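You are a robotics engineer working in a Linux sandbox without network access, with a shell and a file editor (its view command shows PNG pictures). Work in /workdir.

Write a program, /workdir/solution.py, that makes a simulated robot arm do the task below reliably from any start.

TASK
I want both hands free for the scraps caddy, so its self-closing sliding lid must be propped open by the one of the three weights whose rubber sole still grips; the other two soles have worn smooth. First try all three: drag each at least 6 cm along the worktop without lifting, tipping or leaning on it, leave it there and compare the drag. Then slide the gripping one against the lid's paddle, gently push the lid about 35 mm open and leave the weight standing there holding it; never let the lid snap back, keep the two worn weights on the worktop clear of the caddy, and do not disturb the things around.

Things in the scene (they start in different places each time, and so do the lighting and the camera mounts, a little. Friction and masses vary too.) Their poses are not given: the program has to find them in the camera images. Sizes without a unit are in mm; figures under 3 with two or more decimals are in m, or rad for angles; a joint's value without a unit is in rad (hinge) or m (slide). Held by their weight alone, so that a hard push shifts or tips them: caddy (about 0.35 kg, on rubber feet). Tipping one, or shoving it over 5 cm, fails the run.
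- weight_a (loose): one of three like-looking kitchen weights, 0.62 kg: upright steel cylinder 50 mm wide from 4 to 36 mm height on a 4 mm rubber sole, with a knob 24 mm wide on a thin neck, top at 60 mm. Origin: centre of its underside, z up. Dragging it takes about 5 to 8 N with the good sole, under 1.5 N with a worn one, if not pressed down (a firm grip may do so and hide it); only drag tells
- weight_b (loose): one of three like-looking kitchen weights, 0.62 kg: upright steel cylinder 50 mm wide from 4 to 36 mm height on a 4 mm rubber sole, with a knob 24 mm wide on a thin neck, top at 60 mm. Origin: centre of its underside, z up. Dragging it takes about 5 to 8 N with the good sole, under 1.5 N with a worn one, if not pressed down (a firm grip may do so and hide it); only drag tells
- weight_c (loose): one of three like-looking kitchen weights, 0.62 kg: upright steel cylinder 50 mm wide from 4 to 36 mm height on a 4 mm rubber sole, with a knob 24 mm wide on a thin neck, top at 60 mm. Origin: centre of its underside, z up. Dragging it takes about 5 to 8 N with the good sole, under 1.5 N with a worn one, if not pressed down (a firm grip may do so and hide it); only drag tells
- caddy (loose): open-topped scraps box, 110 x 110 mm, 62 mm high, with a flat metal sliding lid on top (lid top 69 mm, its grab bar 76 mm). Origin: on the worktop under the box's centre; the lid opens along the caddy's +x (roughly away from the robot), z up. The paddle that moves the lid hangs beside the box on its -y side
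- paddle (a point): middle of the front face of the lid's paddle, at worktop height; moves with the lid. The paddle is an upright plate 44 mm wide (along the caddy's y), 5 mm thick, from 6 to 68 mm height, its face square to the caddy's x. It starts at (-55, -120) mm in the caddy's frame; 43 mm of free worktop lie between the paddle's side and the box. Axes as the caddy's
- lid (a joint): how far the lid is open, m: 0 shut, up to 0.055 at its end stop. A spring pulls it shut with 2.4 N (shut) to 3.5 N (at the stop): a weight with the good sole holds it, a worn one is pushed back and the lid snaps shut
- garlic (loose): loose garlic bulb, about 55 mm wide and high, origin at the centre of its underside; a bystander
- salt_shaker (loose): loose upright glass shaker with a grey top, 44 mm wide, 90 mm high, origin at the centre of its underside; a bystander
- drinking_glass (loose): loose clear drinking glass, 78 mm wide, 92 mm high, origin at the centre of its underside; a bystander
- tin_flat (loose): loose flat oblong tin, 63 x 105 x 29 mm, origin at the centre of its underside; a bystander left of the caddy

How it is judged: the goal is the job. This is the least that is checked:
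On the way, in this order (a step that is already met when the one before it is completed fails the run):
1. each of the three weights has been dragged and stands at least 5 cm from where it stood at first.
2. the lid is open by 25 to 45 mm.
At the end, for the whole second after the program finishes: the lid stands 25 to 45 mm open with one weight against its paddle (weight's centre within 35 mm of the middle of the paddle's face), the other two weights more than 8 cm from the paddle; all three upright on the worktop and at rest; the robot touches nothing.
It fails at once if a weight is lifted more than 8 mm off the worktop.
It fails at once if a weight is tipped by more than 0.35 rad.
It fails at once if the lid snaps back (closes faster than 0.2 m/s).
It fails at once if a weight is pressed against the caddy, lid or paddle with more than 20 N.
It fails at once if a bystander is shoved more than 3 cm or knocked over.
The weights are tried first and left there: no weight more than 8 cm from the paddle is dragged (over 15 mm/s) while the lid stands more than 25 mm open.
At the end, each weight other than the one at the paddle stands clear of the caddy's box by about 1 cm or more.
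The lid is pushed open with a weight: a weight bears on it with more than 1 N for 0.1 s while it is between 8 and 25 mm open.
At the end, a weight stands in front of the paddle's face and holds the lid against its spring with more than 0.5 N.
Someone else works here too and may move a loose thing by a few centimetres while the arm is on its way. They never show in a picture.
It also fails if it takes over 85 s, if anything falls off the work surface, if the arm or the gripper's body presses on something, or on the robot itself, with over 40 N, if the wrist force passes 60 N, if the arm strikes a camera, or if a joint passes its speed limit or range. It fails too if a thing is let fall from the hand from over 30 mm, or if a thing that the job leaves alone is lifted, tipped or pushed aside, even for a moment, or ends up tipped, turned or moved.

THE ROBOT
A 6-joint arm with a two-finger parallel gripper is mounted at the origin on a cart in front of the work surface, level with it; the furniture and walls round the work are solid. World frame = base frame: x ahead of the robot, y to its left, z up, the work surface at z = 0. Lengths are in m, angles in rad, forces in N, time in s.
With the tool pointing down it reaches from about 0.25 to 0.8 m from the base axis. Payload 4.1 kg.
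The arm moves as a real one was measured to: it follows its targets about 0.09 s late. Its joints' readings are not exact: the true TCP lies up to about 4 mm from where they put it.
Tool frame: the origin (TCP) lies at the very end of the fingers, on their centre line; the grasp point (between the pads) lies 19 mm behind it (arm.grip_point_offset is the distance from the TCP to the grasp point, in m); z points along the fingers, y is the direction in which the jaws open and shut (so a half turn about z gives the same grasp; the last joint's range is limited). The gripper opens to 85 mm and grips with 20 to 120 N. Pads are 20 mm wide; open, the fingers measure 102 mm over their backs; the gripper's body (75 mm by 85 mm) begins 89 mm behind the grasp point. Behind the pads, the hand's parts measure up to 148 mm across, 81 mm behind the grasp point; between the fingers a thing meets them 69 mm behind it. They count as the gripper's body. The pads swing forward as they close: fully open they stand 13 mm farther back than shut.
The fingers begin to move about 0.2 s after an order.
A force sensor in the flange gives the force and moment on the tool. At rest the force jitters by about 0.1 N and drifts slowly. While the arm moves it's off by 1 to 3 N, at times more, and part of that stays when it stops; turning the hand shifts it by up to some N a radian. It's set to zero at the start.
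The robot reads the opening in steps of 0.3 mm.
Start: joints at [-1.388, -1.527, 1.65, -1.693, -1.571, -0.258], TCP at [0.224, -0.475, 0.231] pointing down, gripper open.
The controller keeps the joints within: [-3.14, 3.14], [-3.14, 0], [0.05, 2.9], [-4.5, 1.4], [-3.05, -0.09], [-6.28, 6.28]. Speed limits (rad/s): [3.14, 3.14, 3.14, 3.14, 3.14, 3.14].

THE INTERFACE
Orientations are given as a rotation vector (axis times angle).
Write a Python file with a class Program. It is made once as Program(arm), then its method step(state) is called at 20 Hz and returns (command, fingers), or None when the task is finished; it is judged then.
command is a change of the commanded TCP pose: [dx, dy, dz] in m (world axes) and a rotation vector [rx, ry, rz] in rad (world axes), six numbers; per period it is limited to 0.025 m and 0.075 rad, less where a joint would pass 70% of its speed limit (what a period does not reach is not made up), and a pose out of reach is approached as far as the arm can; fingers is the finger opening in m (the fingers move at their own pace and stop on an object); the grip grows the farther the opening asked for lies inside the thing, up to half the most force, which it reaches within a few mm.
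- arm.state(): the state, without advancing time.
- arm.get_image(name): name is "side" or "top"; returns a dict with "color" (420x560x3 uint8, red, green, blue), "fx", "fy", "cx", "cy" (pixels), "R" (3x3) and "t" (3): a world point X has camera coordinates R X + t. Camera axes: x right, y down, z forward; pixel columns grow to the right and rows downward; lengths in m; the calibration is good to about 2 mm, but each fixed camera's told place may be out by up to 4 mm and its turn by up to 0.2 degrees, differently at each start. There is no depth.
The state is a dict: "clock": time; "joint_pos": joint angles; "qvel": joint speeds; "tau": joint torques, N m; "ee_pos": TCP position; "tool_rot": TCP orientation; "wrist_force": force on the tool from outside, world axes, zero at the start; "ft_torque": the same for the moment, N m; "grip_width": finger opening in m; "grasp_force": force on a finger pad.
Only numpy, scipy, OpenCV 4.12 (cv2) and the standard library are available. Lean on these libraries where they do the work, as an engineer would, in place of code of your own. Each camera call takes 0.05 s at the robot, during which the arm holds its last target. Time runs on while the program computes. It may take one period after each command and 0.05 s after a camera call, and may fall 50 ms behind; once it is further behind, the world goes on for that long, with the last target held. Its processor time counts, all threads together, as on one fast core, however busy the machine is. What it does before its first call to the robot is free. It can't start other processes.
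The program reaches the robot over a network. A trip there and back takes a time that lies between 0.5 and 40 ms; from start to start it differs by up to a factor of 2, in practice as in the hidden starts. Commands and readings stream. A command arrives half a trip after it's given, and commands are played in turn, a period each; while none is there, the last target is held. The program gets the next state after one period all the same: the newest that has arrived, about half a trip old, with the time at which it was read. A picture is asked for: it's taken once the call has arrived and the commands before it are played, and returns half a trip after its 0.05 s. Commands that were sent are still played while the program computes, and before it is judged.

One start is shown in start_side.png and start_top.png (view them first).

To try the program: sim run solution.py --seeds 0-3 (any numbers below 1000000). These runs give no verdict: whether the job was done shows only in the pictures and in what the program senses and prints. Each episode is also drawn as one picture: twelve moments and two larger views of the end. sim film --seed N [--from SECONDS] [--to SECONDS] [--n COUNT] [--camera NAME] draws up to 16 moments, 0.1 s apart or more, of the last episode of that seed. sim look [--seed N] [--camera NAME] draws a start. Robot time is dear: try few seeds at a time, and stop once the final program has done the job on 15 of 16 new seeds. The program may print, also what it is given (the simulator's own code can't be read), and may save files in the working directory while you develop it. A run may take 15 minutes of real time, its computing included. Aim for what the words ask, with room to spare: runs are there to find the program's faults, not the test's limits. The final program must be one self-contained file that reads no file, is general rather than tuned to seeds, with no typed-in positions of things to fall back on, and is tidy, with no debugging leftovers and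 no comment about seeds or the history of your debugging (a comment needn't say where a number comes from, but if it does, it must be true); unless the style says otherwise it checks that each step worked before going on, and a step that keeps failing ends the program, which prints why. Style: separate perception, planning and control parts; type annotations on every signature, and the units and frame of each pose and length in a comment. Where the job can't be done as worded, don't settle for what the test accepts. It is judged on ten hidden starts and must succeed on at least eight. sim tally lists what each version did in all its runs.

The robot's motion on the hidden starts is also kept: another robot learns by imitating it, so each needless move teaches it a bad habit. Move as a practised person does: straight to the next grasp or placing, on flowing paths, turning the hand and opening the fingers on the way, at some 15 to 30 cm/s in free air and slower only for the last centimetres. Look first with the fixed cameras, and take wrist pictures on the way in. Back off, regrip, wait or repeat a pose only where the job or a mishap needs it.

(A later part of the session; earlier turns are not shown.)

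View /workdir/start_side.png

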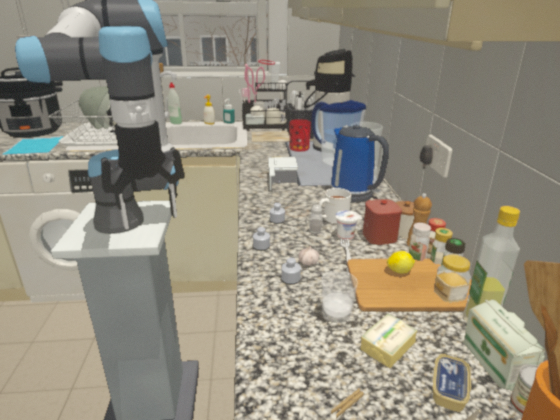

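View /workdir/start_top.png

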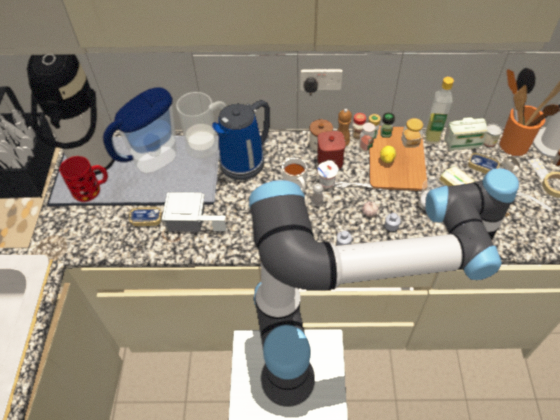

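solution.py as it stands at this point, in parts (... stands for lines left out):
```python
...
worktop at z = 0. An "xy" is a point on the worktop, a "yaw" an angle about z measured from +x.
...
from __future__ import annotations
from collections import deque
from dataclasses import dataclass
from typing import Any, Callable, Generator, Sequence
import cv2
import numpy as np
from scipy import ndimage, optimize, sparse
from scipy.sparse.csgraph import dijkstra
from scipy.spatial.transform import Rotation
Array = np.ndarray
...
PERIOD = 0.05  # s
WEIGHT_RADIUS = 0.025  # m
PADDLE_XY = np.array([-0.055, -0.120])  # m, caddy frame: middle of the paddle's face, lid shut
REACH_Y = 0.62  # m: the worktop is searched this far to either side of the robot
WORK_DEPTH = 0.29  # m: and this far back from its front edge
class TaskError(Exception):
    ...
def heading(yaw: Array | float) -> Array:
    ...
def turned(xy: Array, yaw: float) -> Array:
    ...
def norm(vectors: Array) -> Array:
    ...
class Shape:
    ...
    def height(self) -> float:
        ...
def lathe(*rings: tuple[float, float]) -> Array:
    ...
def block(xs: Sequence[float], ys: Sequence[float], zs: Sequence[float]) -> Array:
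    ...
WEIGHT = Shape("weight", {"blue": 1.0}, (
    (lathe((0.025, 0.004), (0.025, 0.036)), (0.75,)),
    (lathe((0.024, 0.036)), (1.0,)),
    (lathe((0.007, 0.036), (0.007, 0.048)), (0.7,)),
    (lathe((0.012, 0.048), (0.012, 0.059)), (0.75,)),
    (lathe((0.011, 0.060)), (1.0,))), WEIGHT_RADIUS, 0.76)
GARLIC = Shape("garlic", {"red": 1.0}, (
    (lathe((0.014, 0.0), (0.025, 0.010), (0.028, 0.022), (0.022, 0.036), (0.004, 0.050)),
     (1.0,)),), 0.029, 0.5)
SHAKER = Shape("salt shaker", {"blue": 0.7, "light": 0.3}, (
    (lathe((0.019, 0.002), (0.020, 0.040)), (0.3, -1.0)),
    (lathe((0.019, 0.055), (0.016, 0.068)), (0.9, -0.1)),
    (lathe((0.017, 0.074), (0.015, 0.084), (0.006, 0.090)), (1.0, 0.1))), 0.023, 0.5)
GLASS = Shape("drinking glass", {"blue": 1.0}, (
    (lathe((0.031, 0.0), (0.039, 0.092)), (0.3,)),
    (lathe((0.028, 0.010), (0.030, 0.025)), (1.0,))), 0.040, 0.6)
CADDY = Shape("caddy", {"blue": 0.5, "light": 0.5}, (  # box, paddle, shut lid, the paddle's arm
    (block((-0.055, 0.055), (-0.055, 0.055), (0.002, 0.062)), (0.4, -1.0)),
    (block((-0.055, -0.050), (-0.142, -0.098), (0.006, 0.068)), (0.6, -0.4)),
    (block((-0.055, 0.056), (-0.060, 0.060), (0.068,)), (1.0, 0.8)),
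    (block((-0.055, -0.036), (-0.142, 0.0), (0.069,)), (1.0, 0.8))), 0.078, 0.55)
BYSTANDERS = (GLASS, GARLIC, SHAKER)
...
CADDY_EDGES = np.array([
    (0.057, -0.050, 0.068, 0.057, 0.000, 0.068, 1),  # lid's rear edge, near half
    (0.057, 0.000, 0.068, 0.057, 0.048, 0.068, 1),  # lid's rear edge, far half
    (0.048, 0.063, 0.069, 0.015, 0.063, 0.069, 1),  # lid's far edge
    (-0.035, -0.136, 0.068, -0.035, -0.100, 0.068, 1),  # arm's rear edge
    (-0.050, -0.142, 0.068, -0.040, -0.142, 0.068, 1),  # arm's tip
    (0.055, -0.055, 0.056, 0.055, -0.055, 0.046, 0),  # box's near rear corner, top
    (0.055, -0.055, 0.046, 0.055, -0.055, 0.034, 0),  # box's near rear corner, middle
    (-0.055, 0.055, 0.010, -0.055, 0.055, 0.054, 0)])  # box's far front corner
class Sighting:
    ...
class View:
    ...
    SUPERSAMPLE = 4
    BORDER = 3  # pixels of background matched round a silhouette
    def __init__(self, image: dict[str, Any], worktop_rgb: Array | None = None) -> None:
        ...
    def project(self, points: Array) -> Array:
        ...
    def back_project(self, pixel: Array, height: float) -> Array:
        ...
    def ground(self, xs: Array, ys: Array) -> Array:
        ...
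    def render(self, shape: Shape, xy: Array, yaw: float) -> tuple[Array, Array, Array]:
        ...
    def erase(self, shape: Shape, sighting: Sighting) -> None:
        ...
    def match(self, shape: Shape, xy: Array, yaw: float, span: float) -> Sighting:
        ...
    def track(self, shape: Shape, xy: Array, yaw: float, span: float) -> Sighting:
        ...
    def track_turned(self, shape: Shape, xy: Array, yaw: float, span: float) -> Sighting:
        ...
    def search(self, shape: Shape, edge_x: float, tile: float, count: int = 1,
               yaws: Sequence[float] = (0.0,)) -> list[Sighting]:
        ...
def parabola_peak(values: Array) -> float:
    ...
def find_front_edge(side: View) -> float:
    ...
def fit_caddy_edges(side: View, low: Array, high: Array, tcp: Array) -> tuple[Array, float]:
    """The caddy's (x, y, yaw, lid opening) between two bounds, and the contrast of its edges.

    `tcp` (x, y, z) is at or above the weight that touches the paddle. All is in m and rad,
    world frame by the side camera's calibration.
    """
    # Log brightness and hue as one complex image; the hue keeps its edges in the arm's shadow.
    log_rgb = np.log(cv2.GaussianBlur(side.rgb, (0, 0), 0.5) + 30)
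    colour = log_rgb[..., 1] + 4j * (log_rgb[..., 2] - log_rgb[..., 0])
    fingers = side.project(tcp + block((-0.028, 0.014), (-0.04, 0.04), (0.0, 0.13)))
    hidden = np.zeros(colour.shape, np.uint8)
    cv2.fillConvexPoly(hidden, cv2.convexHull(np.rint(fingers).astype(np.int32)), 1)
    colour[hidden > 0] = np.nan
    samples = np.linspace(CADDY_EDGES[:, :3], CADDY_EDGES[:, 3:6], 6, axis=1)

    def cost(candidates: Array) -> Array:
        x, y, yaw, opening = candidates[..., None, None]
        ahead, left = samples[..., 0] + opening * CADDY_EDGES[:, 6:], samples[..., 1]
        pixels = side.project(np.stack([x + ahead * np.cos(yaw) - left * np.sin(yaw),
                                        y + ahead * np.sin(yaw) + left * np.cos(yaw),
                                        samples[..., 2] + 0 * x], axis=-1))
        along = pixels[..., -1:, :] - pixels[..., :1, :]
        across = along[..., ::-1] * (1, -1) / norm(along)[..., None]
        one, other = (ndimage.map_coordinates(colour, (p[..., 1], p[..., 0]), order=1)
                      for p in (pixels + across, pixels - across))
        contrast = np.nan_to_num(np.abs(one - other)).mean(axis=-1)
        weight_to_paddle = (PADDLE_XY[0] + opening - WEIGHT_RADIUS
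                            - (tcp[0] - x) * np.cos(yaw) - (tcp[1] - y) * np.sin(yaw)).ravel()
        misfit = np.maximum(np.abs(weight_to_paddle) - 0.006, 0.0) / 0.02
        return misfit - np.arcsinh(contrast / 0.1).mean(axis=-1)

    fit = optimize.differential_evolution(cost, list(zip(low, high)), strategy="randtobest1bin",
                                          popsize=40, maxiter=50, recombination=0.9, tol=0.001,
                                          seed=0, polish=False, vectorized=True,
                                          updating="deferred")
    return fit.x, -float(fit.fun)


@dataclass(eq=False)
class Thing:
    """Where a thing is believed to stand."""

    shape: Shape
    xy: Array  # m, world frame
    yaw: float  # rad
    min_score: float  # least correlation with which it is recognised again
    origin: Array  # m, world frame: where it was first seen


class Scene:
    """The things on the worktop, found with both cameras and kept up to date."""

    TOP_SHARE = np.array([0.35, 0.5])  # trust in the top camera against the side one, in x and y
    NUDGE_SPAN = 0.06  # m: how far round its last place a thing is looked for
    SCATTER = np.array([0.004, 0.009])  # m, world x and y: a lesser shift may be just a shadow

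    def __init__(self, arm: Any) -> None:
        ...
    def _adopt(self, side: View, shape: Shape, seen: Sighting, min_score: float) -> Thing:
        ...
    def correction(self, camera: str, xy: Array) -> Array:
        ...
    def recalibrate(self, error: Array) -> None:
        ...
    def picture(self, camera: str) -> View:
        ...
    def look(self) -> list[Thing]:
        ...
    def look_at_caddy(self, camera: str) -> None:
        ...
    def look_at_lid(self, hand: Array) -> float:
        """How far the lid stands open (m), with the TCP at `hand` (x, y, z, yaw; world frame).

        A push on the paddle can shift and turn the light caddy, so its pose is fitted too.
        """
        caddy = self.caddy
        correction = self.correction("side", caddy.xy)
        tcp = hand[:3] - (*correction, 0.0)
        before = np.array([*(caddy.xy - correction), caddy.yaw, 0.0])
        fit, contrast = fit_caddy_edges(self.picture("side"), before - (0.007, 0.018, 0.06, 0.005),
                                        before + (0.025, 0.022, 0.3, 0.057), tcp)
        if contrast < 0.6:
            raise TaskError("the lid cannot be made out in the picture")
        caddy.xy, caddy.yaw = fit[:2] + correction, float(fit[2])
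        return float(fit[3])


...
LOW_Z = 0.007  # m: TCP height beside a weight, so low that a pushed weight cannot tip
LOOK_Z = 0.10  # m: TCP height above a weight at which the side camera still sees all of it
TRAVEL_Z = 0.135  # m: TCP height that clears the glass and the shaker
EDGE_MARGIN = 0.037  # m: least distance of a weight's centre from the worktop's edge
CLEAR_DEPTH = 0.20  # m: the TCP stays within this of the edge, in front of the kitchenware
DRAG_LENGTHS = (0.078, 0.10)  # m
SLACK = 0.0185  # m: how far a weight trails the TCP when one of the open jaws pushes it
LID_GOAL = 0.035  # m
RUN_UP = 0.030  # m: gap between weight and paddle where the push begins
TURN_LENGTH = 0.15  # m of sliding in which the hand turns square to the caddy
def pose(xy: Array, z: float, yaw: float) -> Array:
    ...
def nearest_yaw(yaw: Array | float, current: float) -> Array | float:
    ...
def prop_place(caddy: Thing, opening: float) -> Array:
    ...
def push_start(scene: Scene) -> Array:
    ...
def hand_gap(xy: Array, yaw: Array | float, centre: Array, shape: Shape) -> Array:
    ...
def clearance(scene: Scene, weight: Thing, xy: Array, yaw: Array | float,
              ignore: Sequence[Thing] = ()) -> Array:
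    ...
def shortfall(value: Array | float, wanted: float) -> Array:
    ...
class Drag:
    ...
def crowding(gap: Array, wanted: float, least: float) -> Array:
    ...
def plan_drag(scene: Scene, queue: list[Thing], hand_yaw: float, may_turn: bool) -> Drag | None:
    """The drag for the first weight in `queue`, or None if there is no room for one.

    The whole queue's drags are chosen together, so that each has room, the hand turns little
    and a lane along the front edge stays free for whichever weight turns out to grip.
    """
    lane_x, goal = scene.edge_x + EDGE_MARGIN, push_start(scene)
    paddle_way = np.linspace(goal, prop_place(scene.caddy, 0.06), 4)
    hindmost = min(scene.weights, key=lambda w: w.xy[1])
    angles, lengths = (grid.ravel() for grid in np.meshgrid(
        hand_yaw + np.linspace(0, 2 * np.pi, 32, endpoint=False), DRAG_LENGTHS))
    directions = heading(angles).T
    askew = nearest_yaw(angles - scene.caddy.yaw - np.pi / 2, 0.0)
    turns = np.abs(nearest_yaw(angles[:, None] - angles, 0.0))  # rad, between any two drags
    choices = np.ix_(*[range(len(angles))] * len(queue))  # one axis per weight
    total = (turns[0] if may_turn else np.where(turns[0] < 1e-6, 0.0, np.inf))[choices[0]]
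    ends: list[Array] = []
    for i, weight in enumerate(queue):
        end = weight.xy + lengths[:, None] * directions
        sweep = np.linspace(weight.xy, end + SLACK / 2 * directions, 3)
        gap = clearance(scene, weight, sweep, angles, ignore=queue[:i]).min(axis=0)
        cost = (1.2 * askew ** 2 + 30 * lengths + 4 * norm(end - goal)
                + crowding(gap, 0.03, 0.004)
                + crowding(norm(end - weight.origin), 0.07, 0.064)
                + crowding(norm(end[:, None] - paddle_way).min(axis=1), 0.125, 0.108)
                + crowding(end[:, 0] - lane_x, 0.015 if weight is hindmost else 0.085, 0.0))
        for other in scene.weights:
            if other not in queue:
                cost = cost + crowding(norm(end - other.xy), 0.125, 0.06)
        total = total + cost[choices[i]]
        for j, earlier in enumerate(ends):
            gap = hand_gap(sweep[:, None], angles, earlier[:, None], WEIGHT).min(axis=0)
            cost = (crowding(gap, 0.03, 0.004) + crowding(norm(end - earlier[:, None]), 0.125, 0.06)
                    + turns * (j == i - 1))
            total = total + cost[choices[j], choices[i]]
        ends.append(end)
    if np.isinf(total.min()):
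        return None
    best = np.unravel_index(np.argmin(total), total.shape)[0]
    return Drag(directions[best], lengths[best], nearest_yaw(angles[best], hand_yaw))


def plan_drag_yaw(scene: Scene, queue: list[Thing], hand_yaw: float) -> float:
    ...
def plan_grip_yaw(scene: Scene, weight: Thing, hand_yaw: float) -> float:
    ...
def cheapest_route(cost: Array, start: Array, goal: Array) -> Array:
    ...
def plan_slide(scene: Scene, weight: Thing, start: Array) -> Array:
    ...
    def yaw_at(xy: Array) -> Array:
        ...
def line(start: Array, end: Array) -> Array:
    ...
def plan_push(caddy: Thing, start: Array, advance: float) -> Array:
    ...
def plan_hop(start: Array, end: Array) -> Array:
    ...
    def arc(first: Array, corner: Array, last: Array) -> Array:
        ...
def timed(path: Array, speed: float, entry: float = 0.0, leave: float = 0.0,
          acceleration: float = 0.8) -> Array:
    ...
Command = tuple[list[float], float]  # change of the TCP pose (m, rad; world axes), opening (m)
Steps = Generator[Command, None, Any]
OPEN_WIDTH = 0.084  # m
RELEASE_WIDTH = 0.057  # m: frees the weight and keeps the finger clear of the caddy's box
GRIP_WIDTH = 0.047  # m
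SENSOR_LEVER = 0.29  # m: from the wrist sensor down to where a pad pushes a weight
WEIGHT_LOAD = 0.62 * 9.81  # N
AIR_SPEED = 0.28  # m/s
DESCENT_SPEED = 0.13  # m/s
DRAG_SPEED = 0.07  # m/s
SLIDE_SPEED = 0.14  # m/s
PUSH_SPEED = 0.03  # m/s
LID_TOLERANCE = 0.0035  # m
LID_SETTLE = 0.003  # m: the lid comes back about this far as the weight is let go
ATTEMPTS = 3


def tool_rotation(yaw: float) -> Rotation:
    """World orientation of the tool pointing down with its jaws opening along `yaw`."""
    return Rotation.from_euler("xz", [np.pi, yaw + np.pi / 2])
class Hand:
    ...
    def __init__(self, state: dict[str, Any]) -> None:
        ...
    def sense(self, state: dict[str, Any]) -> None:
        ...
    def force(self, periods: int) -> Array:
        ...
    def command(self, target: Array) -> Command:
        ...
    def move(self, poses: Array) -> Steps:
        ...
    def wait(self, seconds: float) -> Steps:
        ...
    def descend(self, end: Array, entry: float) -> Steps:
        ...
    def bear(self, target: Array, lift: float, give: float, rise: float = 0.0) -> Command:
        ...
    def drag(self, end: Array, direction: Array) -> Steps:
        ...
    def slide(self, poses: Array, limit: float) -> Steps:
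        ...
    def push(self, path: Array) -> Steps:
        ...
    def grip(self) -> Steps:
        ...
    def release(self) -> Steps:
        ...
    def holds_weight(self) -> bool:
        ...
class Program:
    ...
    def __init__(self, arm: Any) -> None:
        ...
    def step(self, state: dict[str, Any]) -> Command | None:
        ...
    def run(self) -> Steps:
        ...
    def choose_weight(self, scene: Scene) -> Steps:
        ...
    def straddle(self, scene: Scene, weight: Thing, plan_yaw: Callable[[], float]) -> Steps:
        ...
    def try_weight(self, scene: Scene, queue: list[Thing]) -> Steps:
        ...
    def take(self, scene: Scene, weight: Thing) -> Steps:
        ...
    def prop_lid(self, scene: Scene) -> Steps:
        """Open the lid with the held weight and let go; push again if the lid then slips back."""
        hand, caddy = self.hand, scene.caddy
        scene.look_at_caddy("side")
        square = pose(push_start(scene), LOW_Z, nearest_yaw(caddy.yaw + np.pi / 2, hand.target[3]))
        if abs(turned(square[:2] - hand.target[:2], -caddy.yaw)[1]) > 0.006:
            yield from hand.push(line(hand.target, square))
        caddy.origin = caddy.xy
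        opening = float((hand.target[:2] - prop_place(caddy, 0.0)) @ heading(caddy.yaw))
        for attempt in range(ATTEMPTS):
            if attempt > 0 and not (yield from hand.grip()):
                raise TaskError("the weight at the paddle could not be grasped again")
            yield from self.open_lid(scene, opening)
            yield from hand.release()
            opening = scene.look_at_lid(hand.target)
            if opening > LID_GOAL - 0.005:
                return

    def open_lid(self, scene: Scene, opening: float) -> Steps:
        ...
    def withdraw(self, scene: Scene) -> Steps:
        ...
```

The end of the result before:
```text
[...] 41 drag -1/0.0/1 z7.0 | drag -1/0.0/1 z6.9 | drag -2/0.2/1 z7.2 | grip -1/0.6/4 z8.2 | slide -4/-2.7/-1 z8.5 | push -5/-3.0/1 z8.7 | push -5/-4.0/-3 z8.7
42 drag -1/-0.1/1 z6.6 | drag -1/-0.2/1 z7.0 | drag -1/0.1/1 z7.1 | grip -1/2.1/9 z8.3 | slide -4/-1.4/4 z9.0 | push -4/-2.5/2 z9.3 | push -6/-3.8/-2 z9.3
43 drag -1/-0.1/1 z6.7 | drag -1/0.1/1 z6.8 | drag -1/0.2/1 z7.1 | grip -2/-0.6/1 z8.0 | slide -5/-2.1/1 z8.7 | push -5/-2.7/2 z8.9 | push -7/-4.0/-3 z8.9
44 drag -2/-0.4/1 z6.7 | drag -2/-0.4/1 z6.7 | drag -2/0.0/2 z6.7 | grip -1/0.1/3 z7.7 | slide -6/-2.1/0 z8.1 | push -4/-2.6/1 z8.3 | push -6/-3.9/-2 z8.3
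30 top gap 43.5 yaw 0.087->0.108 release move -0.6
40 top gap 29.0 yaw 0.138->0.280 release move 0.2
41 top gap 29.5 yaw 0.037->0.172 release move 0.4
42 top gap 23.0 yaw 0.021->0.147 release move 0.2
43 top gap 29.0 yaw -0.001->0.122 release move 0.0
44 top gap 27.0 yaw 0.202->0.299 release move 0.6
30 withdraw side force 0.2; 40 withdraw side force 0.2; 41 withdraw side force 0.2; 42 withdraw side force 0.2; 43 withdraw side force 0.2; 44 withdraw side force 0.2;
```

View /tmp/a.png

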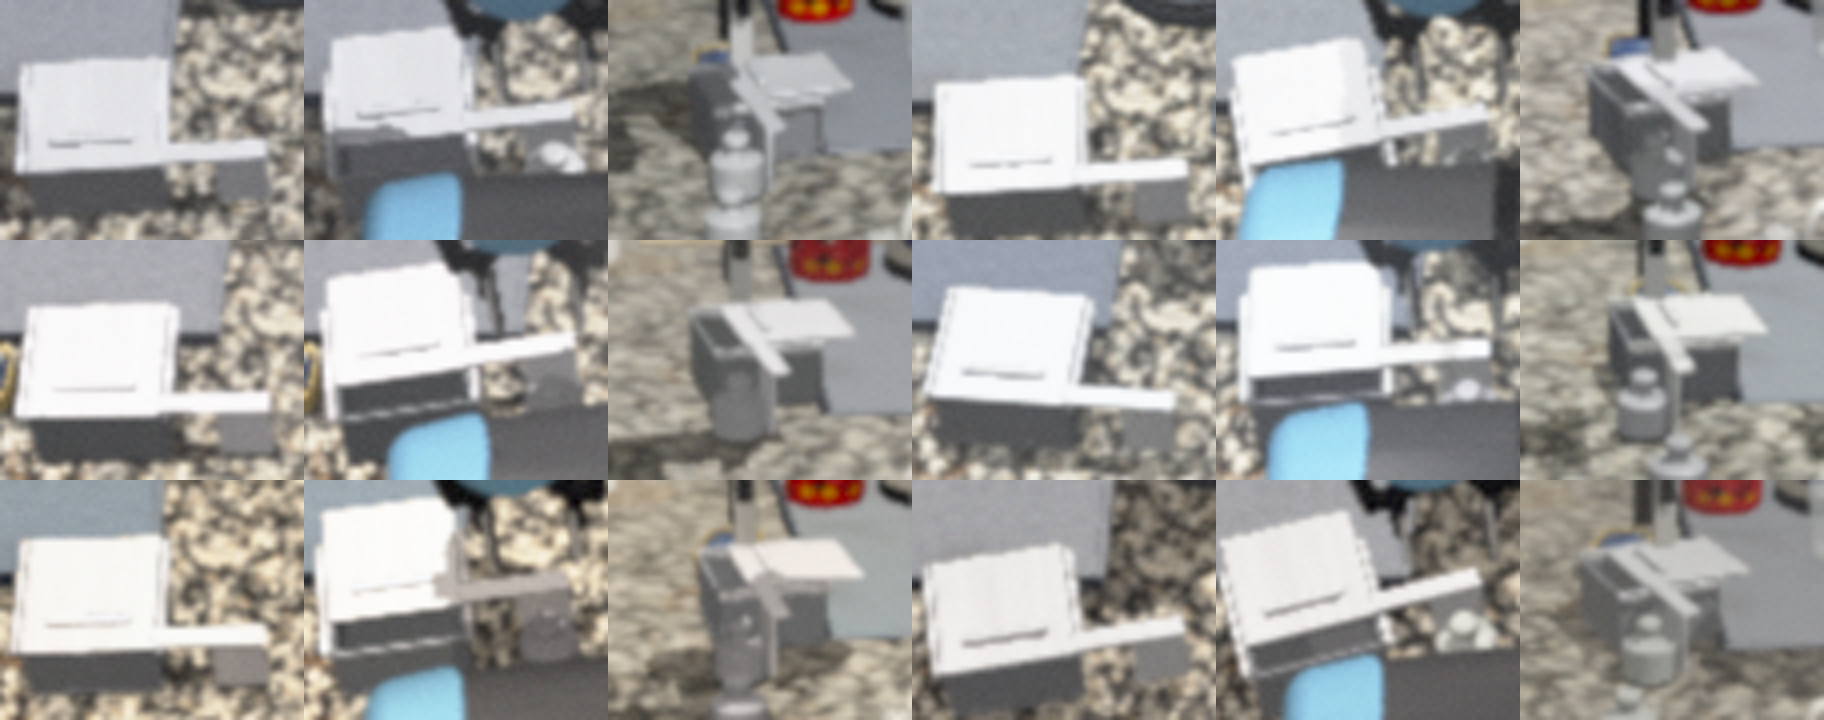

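```bash
cd /workdir; python3 - <<'E'
def rep(s,a,b):
    assert a in s,a
    return s.replace(a,b)
s=open('p2.py').read()
if 'LID_GLARE' not in s:
  s=rep(s,"just a shadow\n","just a shadow\n    LID_OVERREAD = 0.003  # m: the edge fit shows the lid about this much farther open than it is\n")
  s=rep(s,"return float(fit[3])","return float(fit[3]) - self.LID_OVERREAD")
  s=rep(s,'''                + crowding(end[:, 0] - lane_x, 0.015 if weight is hindmost else 0.085, 0.0))
''','''                + crowding(end[:, 0] - lane_x, 0.015, 0.0))
        if weight is not hindmost:
            lane_gap = end[:, 0] - lane_x - 2 * WEIGHT_RADIUS
            cost = cost + shortfall(lane_gap, 0.035) ** 2 + 20 * shortfall(lane_gap, 0.015) ** 2
''')
  s=rep(s,"where it was first seen","where it stood before the robot moved it")
open('p2.py','w').write(s)
s=open('p3.py').read()
s=rep(s,"LID_SETTLE = 0.003","LID_SETTLE = 0.002");s=rep(s,"LID_GOAL - 0.005","LID_GOAL - 0.006")
open('p3.py','w').write(s)
E
python3 mc.py; cat p1.py p2.py p3.py > solution.py; awk 'length>100{print FILENAME":"FNR}' solution.py; sed -n '245,560p' solution.py
```

```bash
cd /workdir; sed -n '560,$p' solution.py
```

```text
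[[0.523, -0.037], [0.469, -0.187], [0.481, -0.356]] [[0.477, -0.112], [0.546, -0.198], [0.448, -0.285]] 1 0
[[0.523, -0.037], [0.469, -0.187], [0.481, -0.356]] [[0.477, -0.112], [0.546, -0.198], [0.448, -0.285]] 2 0
[[0.513, -0.015], [0.505, -0.174], [0.47, -0.361]] [[0.473, -0.082], [0.509, -0.252], [0.474, -0.439]] 1 0
[[0.513, -0.015], [0.505, -0.174], [0.47, -0.361]] [[0.473, -0.082], [0.509, -0.252], [0.474, -0.439]] 2 0
Counter({'there is no free way to slide the gripping weight to the paddle': 4, 'nodrag': 1})
slide [0.    0.014 0.019 0.028 0.046 0.067 0.083]
edge [0.04  0.04  0.04  0.048 0.066 0.076 0.091]
drag [0.005 0.015 0.022 0.041 0.064 0.079 0.096]
turn [0.393 0.589 0.785 0.982 1.374 1.963 3.142]
askew [0.049 0.049 0.049 0.337 0.514 0.803 0.989]
solution.py:757
    """World x of the worktop's front edge: where the stone's speckle begins."""
    xs = np.arange(0.25, 0.60, 0.002)
    light = side.ground(xs, np.arange(-REACH_Y, 0.0, 0.008)).mean(axis=2)
    speckle = np.median(np.abs(np.diff(light, axis=1)), axis=1)
    stone = ndimage.binary_opening(speckle > 0.5 * np.percentile(speckle, 75), iterations=4)
    return float(xs[np.argmax(stone)])


def fit_caddy_edges(side: View, low: Array, high: Array, tcp: Array) -> tuple[Array, float]:
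    """The caddy's (x, y, yaw, lid opening) between two bounds, and the contrast of its edges.

    `tcp` (x, y, z) is at or above the weight that touches the paddle. All is in m and rad,
    world frame by the side camera's calibration.
    """
    # Log brightness and hue as one complex image; the hue keeps its edges in the arm's shadow.
    log_rgb = np.log(cv2.GaussianBlur(side.rgb, (0, 0), 0.5) + 30)
    colour = log_rgb[..., 1] + 4j * (log_rgb[..., 2] - log_rgb[..., 0])
    fingers = side.project(tcp + block((-0.028, 0.014), (-0.04, 0.04), (0.0, 0.13)))
    hidden = np.zeros(colour.shape, np.uint8)
    cv2.fillConvexPoly(hidden, cv2.convexHull(np.rint(fingers).astype(np.int32)), 1)
    colour[hidden > 0] = np.nan
    samples = np.linspace(CADDY_EDGES[:, :3], CADDY_EDGES[:, 3:6], 6, axis=1)

    def cost(candidates: Array) -> Array:
        x, y, yaw, opening = candidates[..., None, None]
        ahead, left = samples[..., 0] + opening * CADDY_EDGES[:, 6:], samples[..., 1]
        pixels = side.project(np.stack([x + ahead * np.cos(yaw) - left * np.sin(yaw),
                                        y + ahead * np.sin(yaw) + left * np.cos(yaw),
                                        samples[..., 2] + 0 * x], axis=-1))
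        along = pixels[..., -1:, :] - pixels[..., :1, :]
        across = along[..., ::-1] * (1, -1) / norm(along)[..., None]
        one, other = (ndimage.map_coordinates(colour, (p[..., 1], p[..., 0]), order=1)
                      for p in (pixels + across, pixels - across))
        contrast = np.nan_to_num(np.abs(one - other)).mean(axis=-1)
        weight_to_paddle = (PADDLE_XY[0] + opening - WEIGHT_RADIUS
                            - (tcp[0] - x) * np.cos(yaw) - (tcp[1] - y) * np.sin(yaw)).ravel()
        misfit = np.maximum(np.abs(weight_to_paddle) - 0.006, 0.0) / 0.02
        return misfit - np.arcsinh(contrast / 0.1).mean(axis=-1)

    fit = optimize.differential_evolution(cost, list(zip(low, high)), strategy="randtobest1bin",
                                          popsize=40, maxiter=50, recombination=0.9, tol=0.001,
                                          seed=0, polish=False, vectorized=True,
                                          updating="deferred")
    return fit.x, -float(fit.fun)


@dataclass(eq=False)
class Thing:
    """Where a thing is believed to stand."""

    shape: Shape
    xy: Array  # m, world frame
    yaw: float  # rad
    min_score: float  # least correlation with which it is recognised again
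    origin: Array  # m, world frame: where it stood before the robot moved it


class Scene:
    """The things on the worktop, found with both cameras and kept up to date."""

    TOP_SHARE = np.array([0.35, 0.5])  # trust in the top camera against the side one, in x and y
    NUDGE_SPAN = 0.06  # m: how far round its last place a thing is looked for
    SCATTER = np.array([0.004, 0.009])  # m, world x and y: a lesser shift may be just a shadow
    LID_OVERREAD = 0.003  # m: the edge fit shows the lid about this much farther open than it is

    def __init__(self, arm: Any) -> None:
        self.arm = arm
        images = {name: arm.get_image(name) for name in ("side", "top")}
        self.edge_x = find_front_edge(View(images["side"]))  # m, world frame
        strip = self.edge_x + np.arange(0.01, 0.07, 0.004), np.arange(0.12, 0.5, 0.004)
        self.worktop_rgb = {name: View(image).ground(*strip).mean(axis=(0, 1))
                            for name, image in images.items()}
        side, top = (View(image, self.worktop_rgb[name]) for name, image in images.items())

        rough = top.search(CADDY, self.edge_x, 0.31, yaws=(-0.2, 0.0, 0.2))[0]
        from_top = top.track_turned(CADDY, rough.xy, rough.yaw, 0.01)
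        caddy = side.track(CADDY, from_top.xy, from_top.yaw, 0.025)
        weights = side.search(WEIGHT, self.edge_x, 0.1, count=3)

        # Things seen by both cameras tell how their calibrations disagree along the worktop.
        # The side camera sees the caddy too obliquely to tell its y, so there only x counts.
        pairs = [(w, top.track(WEIGHT, w.xy, 0.0, 0.02)) for w in weights]
        gaps = [(s.xy[1], *(t.xy - s.xy)) for s, t in pairs if t.score > WEIGHT.min_score]
        caddy_gap = from_top.xy - caddy.xy
        gap_y = np.mean([gap[2] for gap in gaps]) if gaps else 0.0
        self.gaps = np.array(sorted([*gaps, (caddy.xy[1], caddy_gap[0], gap_y)]))  # m: y, dx, dy
        self.caddy_skew = {"side": np.array([0.0, caddy_gap[1] - gap_y]), "top": np.zeros(2)}  # m
        self.bias = np.zeros(2)  # m, world axes: from where things are seen to where they are felt

        self.caddy = self._adopt(side, CADDY, caddy, CADDY.min_score)
        self.caddy.xy = self.caddy.xy + self.caddy_skew["side"]
        self.weights = [self._adopt(side, WEIGHT, w, WEIGHT.min_score) for w in weights]
        self.bystanders: list[Thing] = []
        for shape in BYSTANDERS:
            seen = side.search(shape, self.edge_x, 0.145)[0]
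            self.bystanders.append(self._adopt(side, shape, seen, 0.88 * seen.score))

    def _adopt(self, side: View, shape: Shape, seen: Sighting, min_score: float) -> Thing:
        """Make a thing of a sighting by the side camera."""
        side.erase(shape, seen)
        xy = seen.xy + self.correction("side", seen.xy)
        return Thing(shape, xy, seen.yaw, min_score, xy)

    def correction(self, camera: str, xy: Array) -> Array:
        """What to add to that camera's xy of a thing near `xy` to get the best estimate."""
        gap = np.array([np.interp(xy[1], self.gaps[:, 0], self.gaps[:, i]) for i in (1, 2)])
        return self.bias + gap * (self.TOP_SHARE if camera == "side" else self.TOP_SHARE - 1)

    def recalibrate(self, error: Array) -> None:
        """Learn from a weight that was felt `error` (m, world xy) away from where it was seen."""
        shift = 0.6 * error
        self.bias = self.bias + shift
        for thing in (self.caddy, *self.weights, *self.bystanders):
            thing.xy, thing.origin = thing.xy + shift, thing.origin + shift

    def picture(self, camera: str) -> View:
        """Take a new picture."""
        return View(self.arm.get_image(camera), self.worktop_rgb[camera])

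    def look(self) -> list[Thing]:
        """Update the weights and bystanders from a new side picture; returns those seen in it."""
        view = self.picture("side")
        visible = []
        for thing in self.weights + self.bystanders:
            correction = self.correction("side", thing.xy)
            for span, doubt in ((0.008, 0.0), (self.NUDGE_SPAN, 0.04)):
                seen = view.track(thing.shape, thing.xy - correction, 0.0, span)
                if seen.score >= thing.min_score + doubt:
                    if np.any(np.abs(seen.xy + correction - thing.xy) > self.SCATTER):
                        thing.xy = seen.xy + correction
                    view.erase(thing.shape, seen)
                    visible.append(thing)
                    break
        return visible

    def look_at_caddy(self, camera: str) -> None:
        """Update the shut caddy's pose if a new picture shows that it has been moved."""
        caddy, view = self.caddy, self.picture(camera)
        correction = self.correction(camera, caddy.xy) + self.caddy_skew[camera]
        seen = view.track(CADDY, caddy.xy - correction, caddy.yaw, self.NUDGE_SPAN)
        if np.any(np.abs(seen.xy + correction - caddy.xy) > 1.5 * self.SCATTER):
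            seen = view.track_turned(CADDY, seen.xy, caddy.yaw, 0.01)
            if seen.score >= caddy.min_score:
                caddy.xy, caddy.yaw = seen.xy + correction, seen.yaw

    def look_at_lid(self, hand: Array) -> float:
        """How far the lid stands open (m), with the TCP at `hand` (x, y, z, yaw; world frame).

        A push on the paddle can shift and turn the light caddy, so its pose is fitted too.
        """
        caddy = self.caddy
        correction = self.correction("side", caddy.xy)
        tcp = hand[:3] - (*correction, 0.0)
        before = np.array([*(caddy.xy - correction), caddy.yaw, 0.0])
        fit, contrast = fit_caddy_edges(self.picture("side"), before - (0.007, 0.018, 0.06, 0.005),
                                        before + (0.025, 0.022, 0.3, 0.057), tcp)
        if contrast < 0.6:
            raise TaskError("the lid cannot be made out in the picture")
        caddy.xy, caddy.yaw = fit[:2] + correction, float(fit[2])
        return float(fit[3]) - self.LID_OVERREAD


# ======================================================================================
# Planning
# ======================================================================================
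# A pose is (x, y, z, yaw): the TCP in m, world frame, with the tool pointing down, and the
# direction in rad along which the jaws open. A path is an array of closely spaced poses.

LOW_Z = 0.007  # m: TCP height beside a weight, so low that a pushed weight cannot tip
LOOK_Z = 0.10  # m: TCP height above a weight at which the side camera still sees all of it
TRAVEL_Z = 0.135  # m: TCP height that clears the glass and the shaker
EDGE_MARGIN = 0.037  # m: least distance of a weight's centre from the worktop's edge
CLEAR_DEPTH = 0.20  # m: the TCP stays within this of the edge, in front of the kitchenware
DRAG_LENGTHS = (0.078, 0.10)  # m
SLACK = 0.0185  # m: how far a weight trails the TCP when one of the open jaws pushes it
LID_GOAL = 0.035  # m
RUN_UP = 0.030  # m: gap between weight and paddle where the push begins
TURN_LENGTH = 0.15  # m of sliding in which the hand turns square to the caddy


def pose(xy: Array, z: float, yaw: float) -> Array:
    """The pose (x, y, z, yaw)."""
    return np.array([xy[0], xy[1], z, yaw])


def nearest_yaw(yaw: Array | float, current: float) -> Array | float:
    """The jaw direction equivalent to `yaw` (by half turns) that is nearest `current`."""
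    return current + (yaw - current + np.pi / 2) % np.pi - np.pi / 2


def prop_place(caddy: Thing, opening: float) -> Array:
    """World xy of a weight that holds the lid open by `opening`; negative for a gap."""
    return caddy.xy + turned(PADDLE_XY + (opening - WEIGHT_RADIUS, 0.0), caddy.yaw)


def push_start(scene: Scene) -> Array:
    """World xy in front of the paddle where the weight's push begins."""
    room = prop_place(scene.caddy, 0.0)[0] - scene.edge_x - EDGE_MARGIN
    return prop_place(scene.caddy, -float(np.clip(room, 0.012, RUN_UP)))


def hand_gap(xy: Array, yaw: Array | float, centre: Array, shape: Shape) -> Array:
    """Gap (m) between a thing at xy `centre` and the hand round a weight at each xy and yaw."""
    # Seen from above, hand and weight fit in a capsule along the jaws, longer up at the knuckles.
    half_length = 0.05 if shape.height > WEIGHT.height else 0.038  # m
    axis = np.stack([np.cos(yaw), np.sin(yaw)], axis=-1)
    along = np.clip(((centre - xy) * axis).sum(-1, keepdims=True), -half_length, half_length)
    return norm(centre - xy - along * axis) - shape.radius - WEIGHT_RADIUS


def clearance(scene: Scene, weight: Thing, xy: Array, yaw: Array | float,
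              ignore: Sequence[Thing] = ()) -> Array:
    """Least gap (m) to the things around of the hand round `weight` at each xy and yaw."""
    gap = scene.edge_x + CLEAR_DEPTH - xy[..., 0]
    for thing in scene.weights + scene.bystanders:
        if thing is not weight and thing not in ignore:
            gap = np.minimum(gap, hand_gap(xy, yaw, thing.xy, thing.shape))
    return gap


def shortfall(value: Array | float, wanted: float) -> Array:
    """By how much `value` falls short of `wanted`, in units of 1 cm."""
    return np.maximum(wanted - value, 0.0) / 0.01


@dataclass(frozen=True)
class Drag:
    """A straight trial drag along the jaws' direction."""

    direction: Array  # unit xy, world frame
    length: float  # m
    yaw: float  # rad, of the jaws


def crowding(gap: Array, wanted: float, least: float) -> Array:
    """Cost of a gap (m): nothing above `wanted`, prohibitive below `least`."""
    return np.where(gap < least, np.inf, shortfall(gap, wanted) ** 2)


def plan_drag(scene: Scene, queue: list[Thing], hand_yaw: float, may_turn: bool) -> Drag | None:
    """The drag for the first weight in `queue`, or None if there is no room for one.

    The whole queue's drags are chosen together, so that each has room, the hand turns little
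    and a lane along the front edge stays free for whichever weight turns out to grip.
    """
    lane_x, goal = scene.edge_x + EDGE_MARGIN, push_start(scene)
    paddle_way = np.linspace(goal, prop_place(scene.caddy, 0.06), 4)
    hindmost = min(scene.weights, key=lambda w: w.xy[1])
    angles, lengths = (grid.ravel() for grid in np.meshgrid(
        hand_yaw + np.linspace(0, 2 * np.pi, 32, endpoint=False), DRAG_LENGTHS))
    directions = heading(angles).T
    askew = nearest_yaw(angles - scene.caddy.yaw - np.pi / 2, 0.0)
    turns = np.abs(nearest_yaw(angles[:, None] - angles, 0.0))  # rad, between any two drags
    choices = np.ix_(*[range(len(angles))] * len(queue))  # one axis per weight
    total = (turns[0] if may_turn else np.where(turns[0] < 1e-6, 0.0, np.inf))[choices[0]]
    ends: list[Array] = []
    for i, weight in enumerate(queue):
        end = weight.xy + lengths[:, None] * directions
        sweep = np.linspace(weight.xy, end + SLACK / 2 * directions, 3)
        gap = clearance(scene, weight, sweep, angles, ignore=queue[:i]).min(axis=0)
        cost = (1.2 * askew ** 2 + 30 * lengths + 4 * norm(end - goal)
                + crowding(gap, 0.03, 0.004)
                + crowding(norm(end - weight.origin), 0.07, 0.064)
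                + crowding(norm(end[:, None] - paddle_way).min(axis=1), 0.125, 0.108)
                + crowding(end[:, 0] - lane_x, 0.015, 0.0))
        if weight is not hindmost:
            lane_gap = end[:, 0] - lane_x - 2 * WEIGHT_RADIUS
            cost = cost + shortfall(lane_gap, 0.035) ** 2 + 20 * shortfall(lane_gap, 0.015) ** 2
        for other in scene.weights:
            if other not in queue:
                cost = cost + crowding(norm(end - other.xy), 0.125, 0.06)
        total = total + cost[choices[i]]
        for j, earlier in enumerate(ends):
            gap = hand_gap(sweep[:, None], angles, earlier[:, None], WEIGHT).min(axis=0)
            cost = (crowding(gap, 0.03, 0.004) + crowding(norm(end - earlier[:, None]), 0.125, 0.06)
                    + turns * (j == i - 1))
            total = total + cost[choices[j], choices[i]]
        ends.append(end)
    if np.isinf(total.min()):
        return None
    best = np.unravel_index(np.argmin(total), total.shape)[0]
    return Drag(directions[best], lengths[best], nearest_yaw(angles[best], hand_yaw))


def plan_drag_yaw(scene: Scene, queue: list[Thing], hand_yaw: float) -> float:
    """Jaw direction for the trial drag of the first weight in `queue`."""
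    drag = plan_drag(scene, queue, hand_yaw, may_turn=True)
    if drag is None:
        raise TaskError("there is no room to drag the weights")
    return drag.yaw


def plan_grip_yaw(scene: Scene, weight: Thing, hand_yaw: float) -> float:
    """Jaw direction for gripping the weight: as square to the caddy as there is room for."""
    turns = np.linspace(-np.pi / 2, np.pi / 2, 19)
    yaws = nearest_yaw(scene.caddy.yaw + np.pi / 2, hand_yaw) + turns
    gaps = clearance(scene, weight, np.tile(weight.xy, (len(yaws), 1)), yaws)
    return float(yaws[np.argmin(np.abs(turns) + shortfall(gaps, 0.02) ** 2)])


def cheapest_route(cost: Array, start: Array, goal: Array) -> Array:
    """Cells (n, 2) of the cheapest route between two cells of a cost grid."""
    index = np.arange(cost.size).reshape(cost.shape)
    padded = np.pad(index, 2, constant_values=-1)
    links = []
    for i, j in ((0, 1), (1, 0), (1, 1), (1, -1), (1, 2), (1, -2)):
        target = padded[2 + i:2 + i + cost.shape[0], 2 + j:2 + j + cost.shape[1]]
        a, b = index[target >= 0], target[target >= 0]
        links.append((np.hypot(i, j) * (cost.flat[a] + cost.flat[b]), a, b))
    prices, sources, targets = (np.concatenate(column) for column in zip(*links))
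    graph = sparse.csr_matrix((prices, (sources, targets)), shape=(cost.size, cost.size))
    _, onward = dijkstra(graph, directed=False, indices=index[tuple(goal)],
                         return_predecessors=True)
    route = [index[tuple(start)]]
    while onward[route[-1]] >= 0:
        route.append(onward[route[-1]])
```

```text
        route.append(onward[route[-1]])
    return np.column_stack(np.unravel_index(route, cost.shape))


def plan_slide(scene: Scene, weight: Thing, start: Array) -> Array:
    """Path on which the gripped weight slides from pose `start` to the front of the paddle."""
    goal = push_start(scene)
    turn = nearest_yaw(scene.caddy.yaw + np.pi / 2, start[3]) - start[3]
    turn_length = min(TURN_LENGTH, norm(goal - start[:2]))

    def yaw_at(xy: Array) -> Array:
        progress = np.minimum(norm(xy - start[:2]) / turn_length, 1.0)
        return start[3] + turn * np.sin(progress * np.pi / 2)

    cell = 0.004  # m
    low = np.array([scene.edge_x, min(start[1], goal[1]) - 0.04])
    high = np.array([scene.edge_x + CLEAR_DEPTH, max(start[1], goal[1]) + 0.04])
    grid = np.moveaxis(np.mgrid[low[0]:high[0]:cell, low[1]:high[1]:cell], 0, -1)
    ahead, beside = np.moveaxis(turned(grid - goal, -scene.caddy.yaw), -1, 0)
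    into_caddy = np.minimum(ahead, beside + 0.11)
    cost = (1 + shortfall(clearance(scene, weight, grid, yaw_at(grid)), 0.032) ** 2
            + 6 * shortfall(grid[..., 0] - scene.edge_x, EDGE_MARGIN + 0.004) ** 2
            + 6 * shortfall(-into_caddy, 0.0) ** 2)
    ends = np.clip(np.rint((np.array([start[:2], goal]) - low) / cell).astype(int),
                   0, np.array(cost.shape) - 1)
    route = np.vstack([start[:2], low + cell * cheapest_route(cost, *ends)[1:-1], goal])
    extended = np.pad(route, ((20, 20), (0, 0)), mode="reflect", reflect_type="odd")
    route = ndimage.gaussian_filter1d(extended, 5, axis=0)[20:-20]
    if clearance(scene, weight, route, yaw_at(route)).min() < 0.003:
        raise TaskError("there is no free way to slide the gripping weight to the paddle")
    return np.column_stack([route, np.full(len(route), start[2]), yaw_at(route)])


def line(start: Array, end: Array) -> Array:
    """Straight path between two poses."""
    return np.linspace(start, end, 200)


def plan_push(caddy: Thing, start: Array, advance: float) -> Array:
    """Path from pose `start` that pushes `advance` (m) along the lid's travel."""
    return line(start, pose(start[:2] + advance * heading(caddy.yaw), start[2], start[3]))


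def plan_hop(start: Array, end: Array) -> Array:
    """Path between two poses that rises clear of the things and arrives heading down."""
    lifted = pose(start[:2], max(start[2], 0.07), start[3])
    corners = [pose(p[:2], max(p[2], TRAVEL_Z), p[3]) for p in (start, end)]
    blend = (corners[1] - corners[0]) * min(0.5, 0.06 / (norm(end[:2] - start[:2]) + 1e-6))
    t = np.linspace(0, 1, 30)[:, None]

    def arc(first: Array, corner: Array, last: Array) -> Array:
        return (1 - t) ** 2 * first + 2 * t * (1 - t) * corner + t ** 2 * last

    return np.vstack([line(start, lifted), arc(lifted, corners[0], corners[0] + blend),
                      line(corners[0] + blend, corners[1] - blend),
                      arc(corners[1] - blend, corners[1], end)])


def timed(path: Array, speed: float, entry: float = 0.0, leave: float = 0.0,
          acceleration: float = 0.8) -> Array:
    """One pose per period along a path; top, first and last speed in m/s, acceleration in m/s^2."""
    braking = 0.8  # m/s^2
    turn_rate = 1.2  # rad/s
    steps = np.diff(path, axis=0)
    lengths = np.maximum(norm(steps[:, :3]), np.abs(steps[:, 3]) * speed / turn_rate)
    if lengths.sum() < 1e-4:
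        return path[-1:]
    path, lengths = path[np.append(True, lengths > 1e-9)], lengths[lengths > 1e-9]
    run = np.append(0.0, np.cumsum(lengths))
    speeds = np.sqrt(np.minimum(entry ** 2 + 2 * acceleration * run,
                                leave ** 2 + 2 * braking * (run[-1] - run))).clip(max=speed)
    times = np.append(0.0, np.cumsum(2 * lengths / (speeds[1:] + speeds[:-1])))
    ticks = np.linspace(0, times[-1], int(np.ceil(times[-1] / PERIOD)) + 1)[1:]
    return np.column_stack([np.interp(ticks, times, column) for column in path.T])


# ======================================================================================
# Control
# ======================================================================================

Command = tuple[list[float], float]  # change of the TCP pose (m, rad; world axes), opening (m)
Steps = Generator[Command, None, Any]

OPEN_WIDTH = 0.084  # m
RELEASE_WIDTH = 0.057  # m: frees the weight and keeps the finger clear of the caddy's box
GRIP_WIDTH = 0.047  # m
SENSOR_LEVER = 0.29  # m: from the wrist sensor down to where a pad pushes a weight
WEIGHT_LOAD = 0.62 * 9.81  # N
AIR_SPEED = 0.28  # m/s
DESCENT_SPEED = 0.13  # m/s
DRAG_SPEED = 0.07  # m/s
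SLIDE_SPEED = 0.14  # m/s
PUSH_SPEED = 0.03  # m/s
LID_TOLERANCE = 0.0035  # m
LID_SETTLE = 0.002  # m: the lid comes back about this far as the weight is let go
ATTEMPTS = 3


def tool_rotation(yaw: float) -> Rotation:
    """World orientation of the tool pointing down with its jaws opening along `yaw`."""
    return Rotation.from_euler("xz", [np.pi, yaw + np.pi / 2])


class Hand:
    """Turns poses into commands, one per period, and reacts to the wrist force."""

    def __init__(self, state: dict[str, Any]) -> None:
        self.state = state
        self.forces: deque[Array] = deque(maxlen=40)  # N on the fingers, world axes, newest last
        self.rotation = Rotation.from_rotvec(state["tool_rot"])  # commanded, world frame
        jaws = self.rotation.apply([0.0, 1.0, 0.0])
        self.target = np.append(state["ee_pos"], np.arctan2(jaws[1], jaws[0]))  # commanded pose
        self.width = OPEN_WIDTH  # m, commanded
        self.tare = np.zeros(3)  # N, world axes: the reading when the hand last touched nothing

    def sense(self, state: dict[str, Any]) -> None:
        """Take in the newest state; the moment tells sideways force with the least noise."""
        self.state = state
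        moment = np.asarray(state["ft_torque"]) / SENSOR_LEVER
        self.forces.append(np.array([-moment[1], moment[0], state["wrist_force"][2]]))

    def force(self, periods: int) -> Array:
        """Mean force reading (N, world axes) over the last periods."""
        return np.mean(list(self.forces)[-periods:], axis=0)

    def command(self, target: Array) -> Command:
        """The command that makes `target` the commanded pose."""
        rotation = tool_rotation(target[3])
        change = [*(target[:3] - self.target[:3]), *(rotation * self.rotation.inv()).as_rotvec()]
        self.target, self.rotation = target.copy(), rotation
        return change, self.width

    def move(self, poses: Array) -> Steps:
        """Follow poses through free air."""
        for target in poses:
            yield self.command(target)

    def wait(self, seconds: float) -> Steps:
        """Hold the pose while the arm catches up or the fingers move."""
        for _ in range(round(seconds / PERIOD)):
            yield self.command(self.target)

    def descend(self, end: Array, entry: float) -> Steps:
        """Go down to a pose from speed `entry` (m/s); on landing on anything, rise and fail."""
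        start, free = self.target, self.force(8)[2]
        for target in timed(line(start, end), DESCENT_SPEED, entry):
            yield self.command(target)
            if self.force(1)[2] - free > 8.0:
                yield self.command(self.target + (0.0, 0.0, 0.022, 0.0))  # undoes the arm's lag
                yield from self.move(timed(line(self.target, start), DESCENT_SPEED, DESCENT_SPEED))
                return False
        self.tare = self.force(14)
        return True

    def bear(self, target: Array, lift: float, give: float, rise: float = 0.0) -> Command:
        """Command the pose's xy and yaw, at the height where the hand pulls up by `lift` (N).

        Each period the height yields by `give` (m/N), on top of `rise` (m), so that the hand
        neither leans on a weight nor picks it up.
        """
        rise += np.clip(give * (self.force(1)[2] - self.tare[2] + lift), -0.0002, 0.0003)
        z = np.clip(self.target[2] + rise, LOW_Z - 0.003, LOW_Z + 0.004)
        return self.command(pose(target, z, target[3]))

    def drag(self, end: Array, direction: Array) -> Steps:
        """Ease a weight along the unit xy `direction` to xy `end` with one of the open jaws.

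        Returns the xy at which the weight stood when the pad met it, or None if none was felt.
        """
        path = line(self.target, pose(end + SLACK * direction, LOW_Z, self.target[3]))
        met_at, pad_at = None, None
        for target in timed(path, DRAG_SPEED, acceleration=0.07):
            yield self.bear(target, 0.0, 2.5e-5)
            if met_at is None and (self.tare - self.force(1))[:2] @ direction > 0.55:
                met_at = pad_at
            pad_at = self.state["ee_pos"][:2] - SLACK * direction
            if norm((self.force(3) - self.tare)[:2]) > 22.0:
                raise TaskError("a weight was blocked during its trial drag")
        return met_at

    def slide(self, poses: Array, limit: float) -> Steps:
        """Slide the gripped weight along, against no more than `limit` (N)."""
        yield self.command(self.target + (0.0, 0.0, 0.00015, 0.0))  # unseats the rubber sole
        for target in poses:
            yield self.bear(target, WEIGHT_LOAD / 2, 0.8e-5)
            if not self.holds_weight():
                raise TaskError("the weight slipped out of the fingers")
            if norm((self.force(3) - self.force(20))[:2]) > limit:
                raise TaskError("the sliding weight ran into something")

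    def push(self, path: Array) -> Steps:
        """Slide the gripped weight slowly; it eases in because a jerk makes the sole bind."""
        yield from self.slide(timed(path, PUSH_SPEED, acceleration=0.05), 14.0)

    def grip(self) -> Steps:
        """Close softly on a weight, centring the hand on it; returns whether it is held."""
        jaws = heading(self.target[3])
        closing = [*np.arange(self.width - 0.006, 0.056, -0.005), *np.linspace(0.054, GRIP_WIDTH, 6)]
        swing = [0.0003] * 2 + [0.0] * 5  # m per period: the pads dip as they clamp
        for width, rise in [(w, 0.0) for w in closing] + [(GRIP_WIDTH, r) for r in swing]:
            self.width = float(width)
            aside = np.clip(6e-5 * (self.force(1) - self.tare)[:2] @ jaws, -0.001, 0.001)
            yield self.bear(self.target + (*aside * jaws, 0.0, 0.0), WEIGHT_LOAD / 2, 0.8e-5, rise)
        return self.holds_weight()

    def release(self) -> Steps:
        """Give the weight's whole load back to its sole as the fingers open."""
        self.width = RELEASE_WIDTH
        yield self.command(self.target - (0.0, 0.0, 0.0002, 0.0))
        yield from self.wait(0.45)

    def holds_weight(self) -> bool:
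        """Whether the fingers press on something as wide as a weight."""
        return self.state["grasp_force"] > 5.0 and 0.043 < self.state["grip_width"] < 0.053


class Program:
    """Tries the three weights, then props the lid with the one that drags hardest."""

    def __init__(self, arm: Any) -> None:
        self.arm = arm
        self.hand = Hand(arm.state())
        self.steps = self.run()

    def step(self, state: dict[str, Any]) -> Command | None:
        """The next command, or None when the job is done or has failed."""
        self.hand.sense(state)
        try:
            return next(self.steps, None)
        except TaskError as error:
            print(f"Stopped: {error}.")
            return None

    def run(self) -> Steps:
        """The whole job."""
        scene = Scene(self.arm)
        weight = yield from self.choose_weight(scene)
        yield from self.take(scene, weight)
        scene.look_at_caddy("top")
        route = plan_slide(scene, weight, self.hand.target)
        yield from self.hand.slide(timed(route, SLIDE_SPEED, acceleration=0.2), 18.0)
        yield from self.prop_lid(scene)
        yield from self.withdraw(scene)

    def choose_weight(self, scene: Scene) -> Steps:
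        """Drag every weight and return the one with clearly the most friction."""
        # Working toward the side camera, the hand never hides the weight it is heading for.
        weights = sorted(scene.weights, key=lambda w: -w.xy[1])
        friction: dict[Thing, float] = {}
        for _ in range(2):
            for i, weight in enumerate(weights):
                friction[weight] = yield from self.try_weight(scene, weights[i:])
            best, second, _ = sorted(friction, key=friction.get, reverse=True)
            if friction[best] > max(0.45, 1.3 * friction[second]):
                return best
            weights = [best, second]
        raise TaskError("no weight clearly grips better than the others")

    def straddle(self, scene: Scene, weight: Thing, plan_yaw: Callable[[], float]) -> Steps:
        """Bring the open jaws down round a weight, checking its place on the way in."""
        hand = self.hand
        hand.width = OPEN_WIDTH
        entry = 0.1  # m/s
        hop = plan_hop(hand.target, pose(weight.xy, LOOK_Z, plan_yaw()))
        yield from hand.move(timed(hop, AIR_SPEED, leave=entry))
        for _ in range(ATTEMPTS + 1):
            scene.look()
            if (norm(weight.xy - hand.target[:2]) > 0.008
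                    or clearance(scene, weight, weight.xy, hand.target[3]) < 0.003):
                above = pose(weight.xy, LOOK_Z, plan_yaw())
                yield from hand.move(timed(line(hand.target, above), AIR_SPEED))
            elif (yield from hand.descend(pose(weight.xy, LOW_Z, hand.target[3]), entry)):
                return
            entry = 0.0
        raise TaskError("the fingers could not be brought down round a weight")

    def try_weight(self, scene: Scene, queue: list[Thing]) -> Steps:
        """Drag the first weight in `queue` and leave it; returns its friction coefficient."""
        hand, weight = self.hand, queue[0]
        for _ in range(ATTEMPTS):
            yield from self.straddle(
                scene, weight, lambda: plan_drag_yaw(scene, queue, hand.target[3]))
            drag = plan_drag(scene, queue, hand.target[3], may_turn=False)
            if drag is None:
                continue
            start, end = weight.xy, weight.xy + drag.length * drag.direction
            met_at = yield from hand.drag(end, drag.direction)
            load = hand.force(12) - hand.tare
            pull = -float(load[:2] @ drag.direction)
            eased_off = hand.target - (*SLACK * drag.direction, 0.0, 0.0)
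            yield from hand.move(timed(line(hand.target, eased_off), AIR_SPEED))
            if met_at is not None and norm(met_at - start) < 0.015:
                scene.recalibrate(met_at - start)
                start = met_at
            weight.xy = end
            seen = weight in scene.look()
            moved = float(norm(weight.xy - start))
            if moved > 0.06 and (seen or pull > 0.4):
                print(f"A weight dragged with {pull:.1f} N over {1000 * moved:.0f} mm.")
                return pull / max(WEIGHT_LOAD + load[2], WEIGHT_LOAD / 2)
        raise TaskError("a weight did not follow the hand in its trial drag")

    def take(self, scene: Scene, weight: Thing) -> Steps:
        """Grip a weight low on its body."""
        hand = self.hand
        for attempt in range(ATTEMPTS):
            if attempt > 0 or norm(weight.xy - hand.target[:2]) > 0.006:
                yield from self.straddle(
                    scene, weight, lambda: plan_grip_yaw(scene, weight, hand.target[3]))
            if (yield from hand.grip()):
                return
        raise TaskError("the gripping weight could not be grasped")

    def prop_lid(self, scene: Scene) -> Steps:
        """Open the lid with the held weight and let go; push again if the lid then slips back."""
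        hand, caddy = self.hand, scene.caddy
        scene.look_at_caddy("side")
        square = pose(push_start(scene), LOW_Z, nearest_yaw(caddy.yaw + np.pi / 2, hand.target[3]))
        if abs(turned(square[:2] - hand.target[:2], -caddy.yaw)[1]) > 0.006:
            yield from hand.push(line(hand.target, square))
        caddy.origin = caddy.xy
        opening = float((hand.target[:2] - prop_place(caddy, 0.0)) @ heading(caddy.yaw))
        for attempt in range(ATTEMPTS):
            if attempt > 0 and not (yield from hand.grip()):
                raise TaskError("the weight at the paddle could not be grasped again")
            yield from self.open_lid(scene, opening)
            yield from hand.release()
            opening = scene.look_at_lid(hand.target)
            if opening > LID_GOAL - 0.006:
                return

    def open_lid(self, scene: Scene, opening: float) -> Steps:
        """Push on from `opening` (m, negative short of the paddle) until the lid looks right.

        The caddy may give way before its lid does, so the hand's travel alone does not tell.
        """
        hand, caddy = self.hand, scene.caddy
        goal = LID_GOAL + LID_SETTLE
        for _ in range(2 * ATTEMPTS):
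            yield from hand.push(plan_push(caddy, hand.target, goal - opening))
            yield from hand.wait(0.1)
            opening = scene.look_at_lid(hand.target)
            if abs(opening - goal) < LID_TOLERANCE:
                return
            if norm(caddy.xy - caddy.origin) > 0.042:
                raise TaskError("the caddy slides away instead of opening")
        raise TaskError("the lid could not be brought to the wanted opening")

    def withdraw(self, scene: Scene) -> Steps:
        """Lift the hand clear and check that the lid stays open."""
        hand = self.hand
        clear = pose(hand.target, TRAVEL_Z, hand.target[3])
        yield from hand.move(timed(line(hand.target, clear), AIR_SPEED))
        opening = scene.look_at_lid(hand.target)
        if abs(opening - LID_GOAL) > 0.01:
            raise TaskError(f"the lid stands {1000 * opening:.0f} mm open after letting go")
        print(f"Done: the weight holds the lid {1000 * opening:.0f} mm open.")
```

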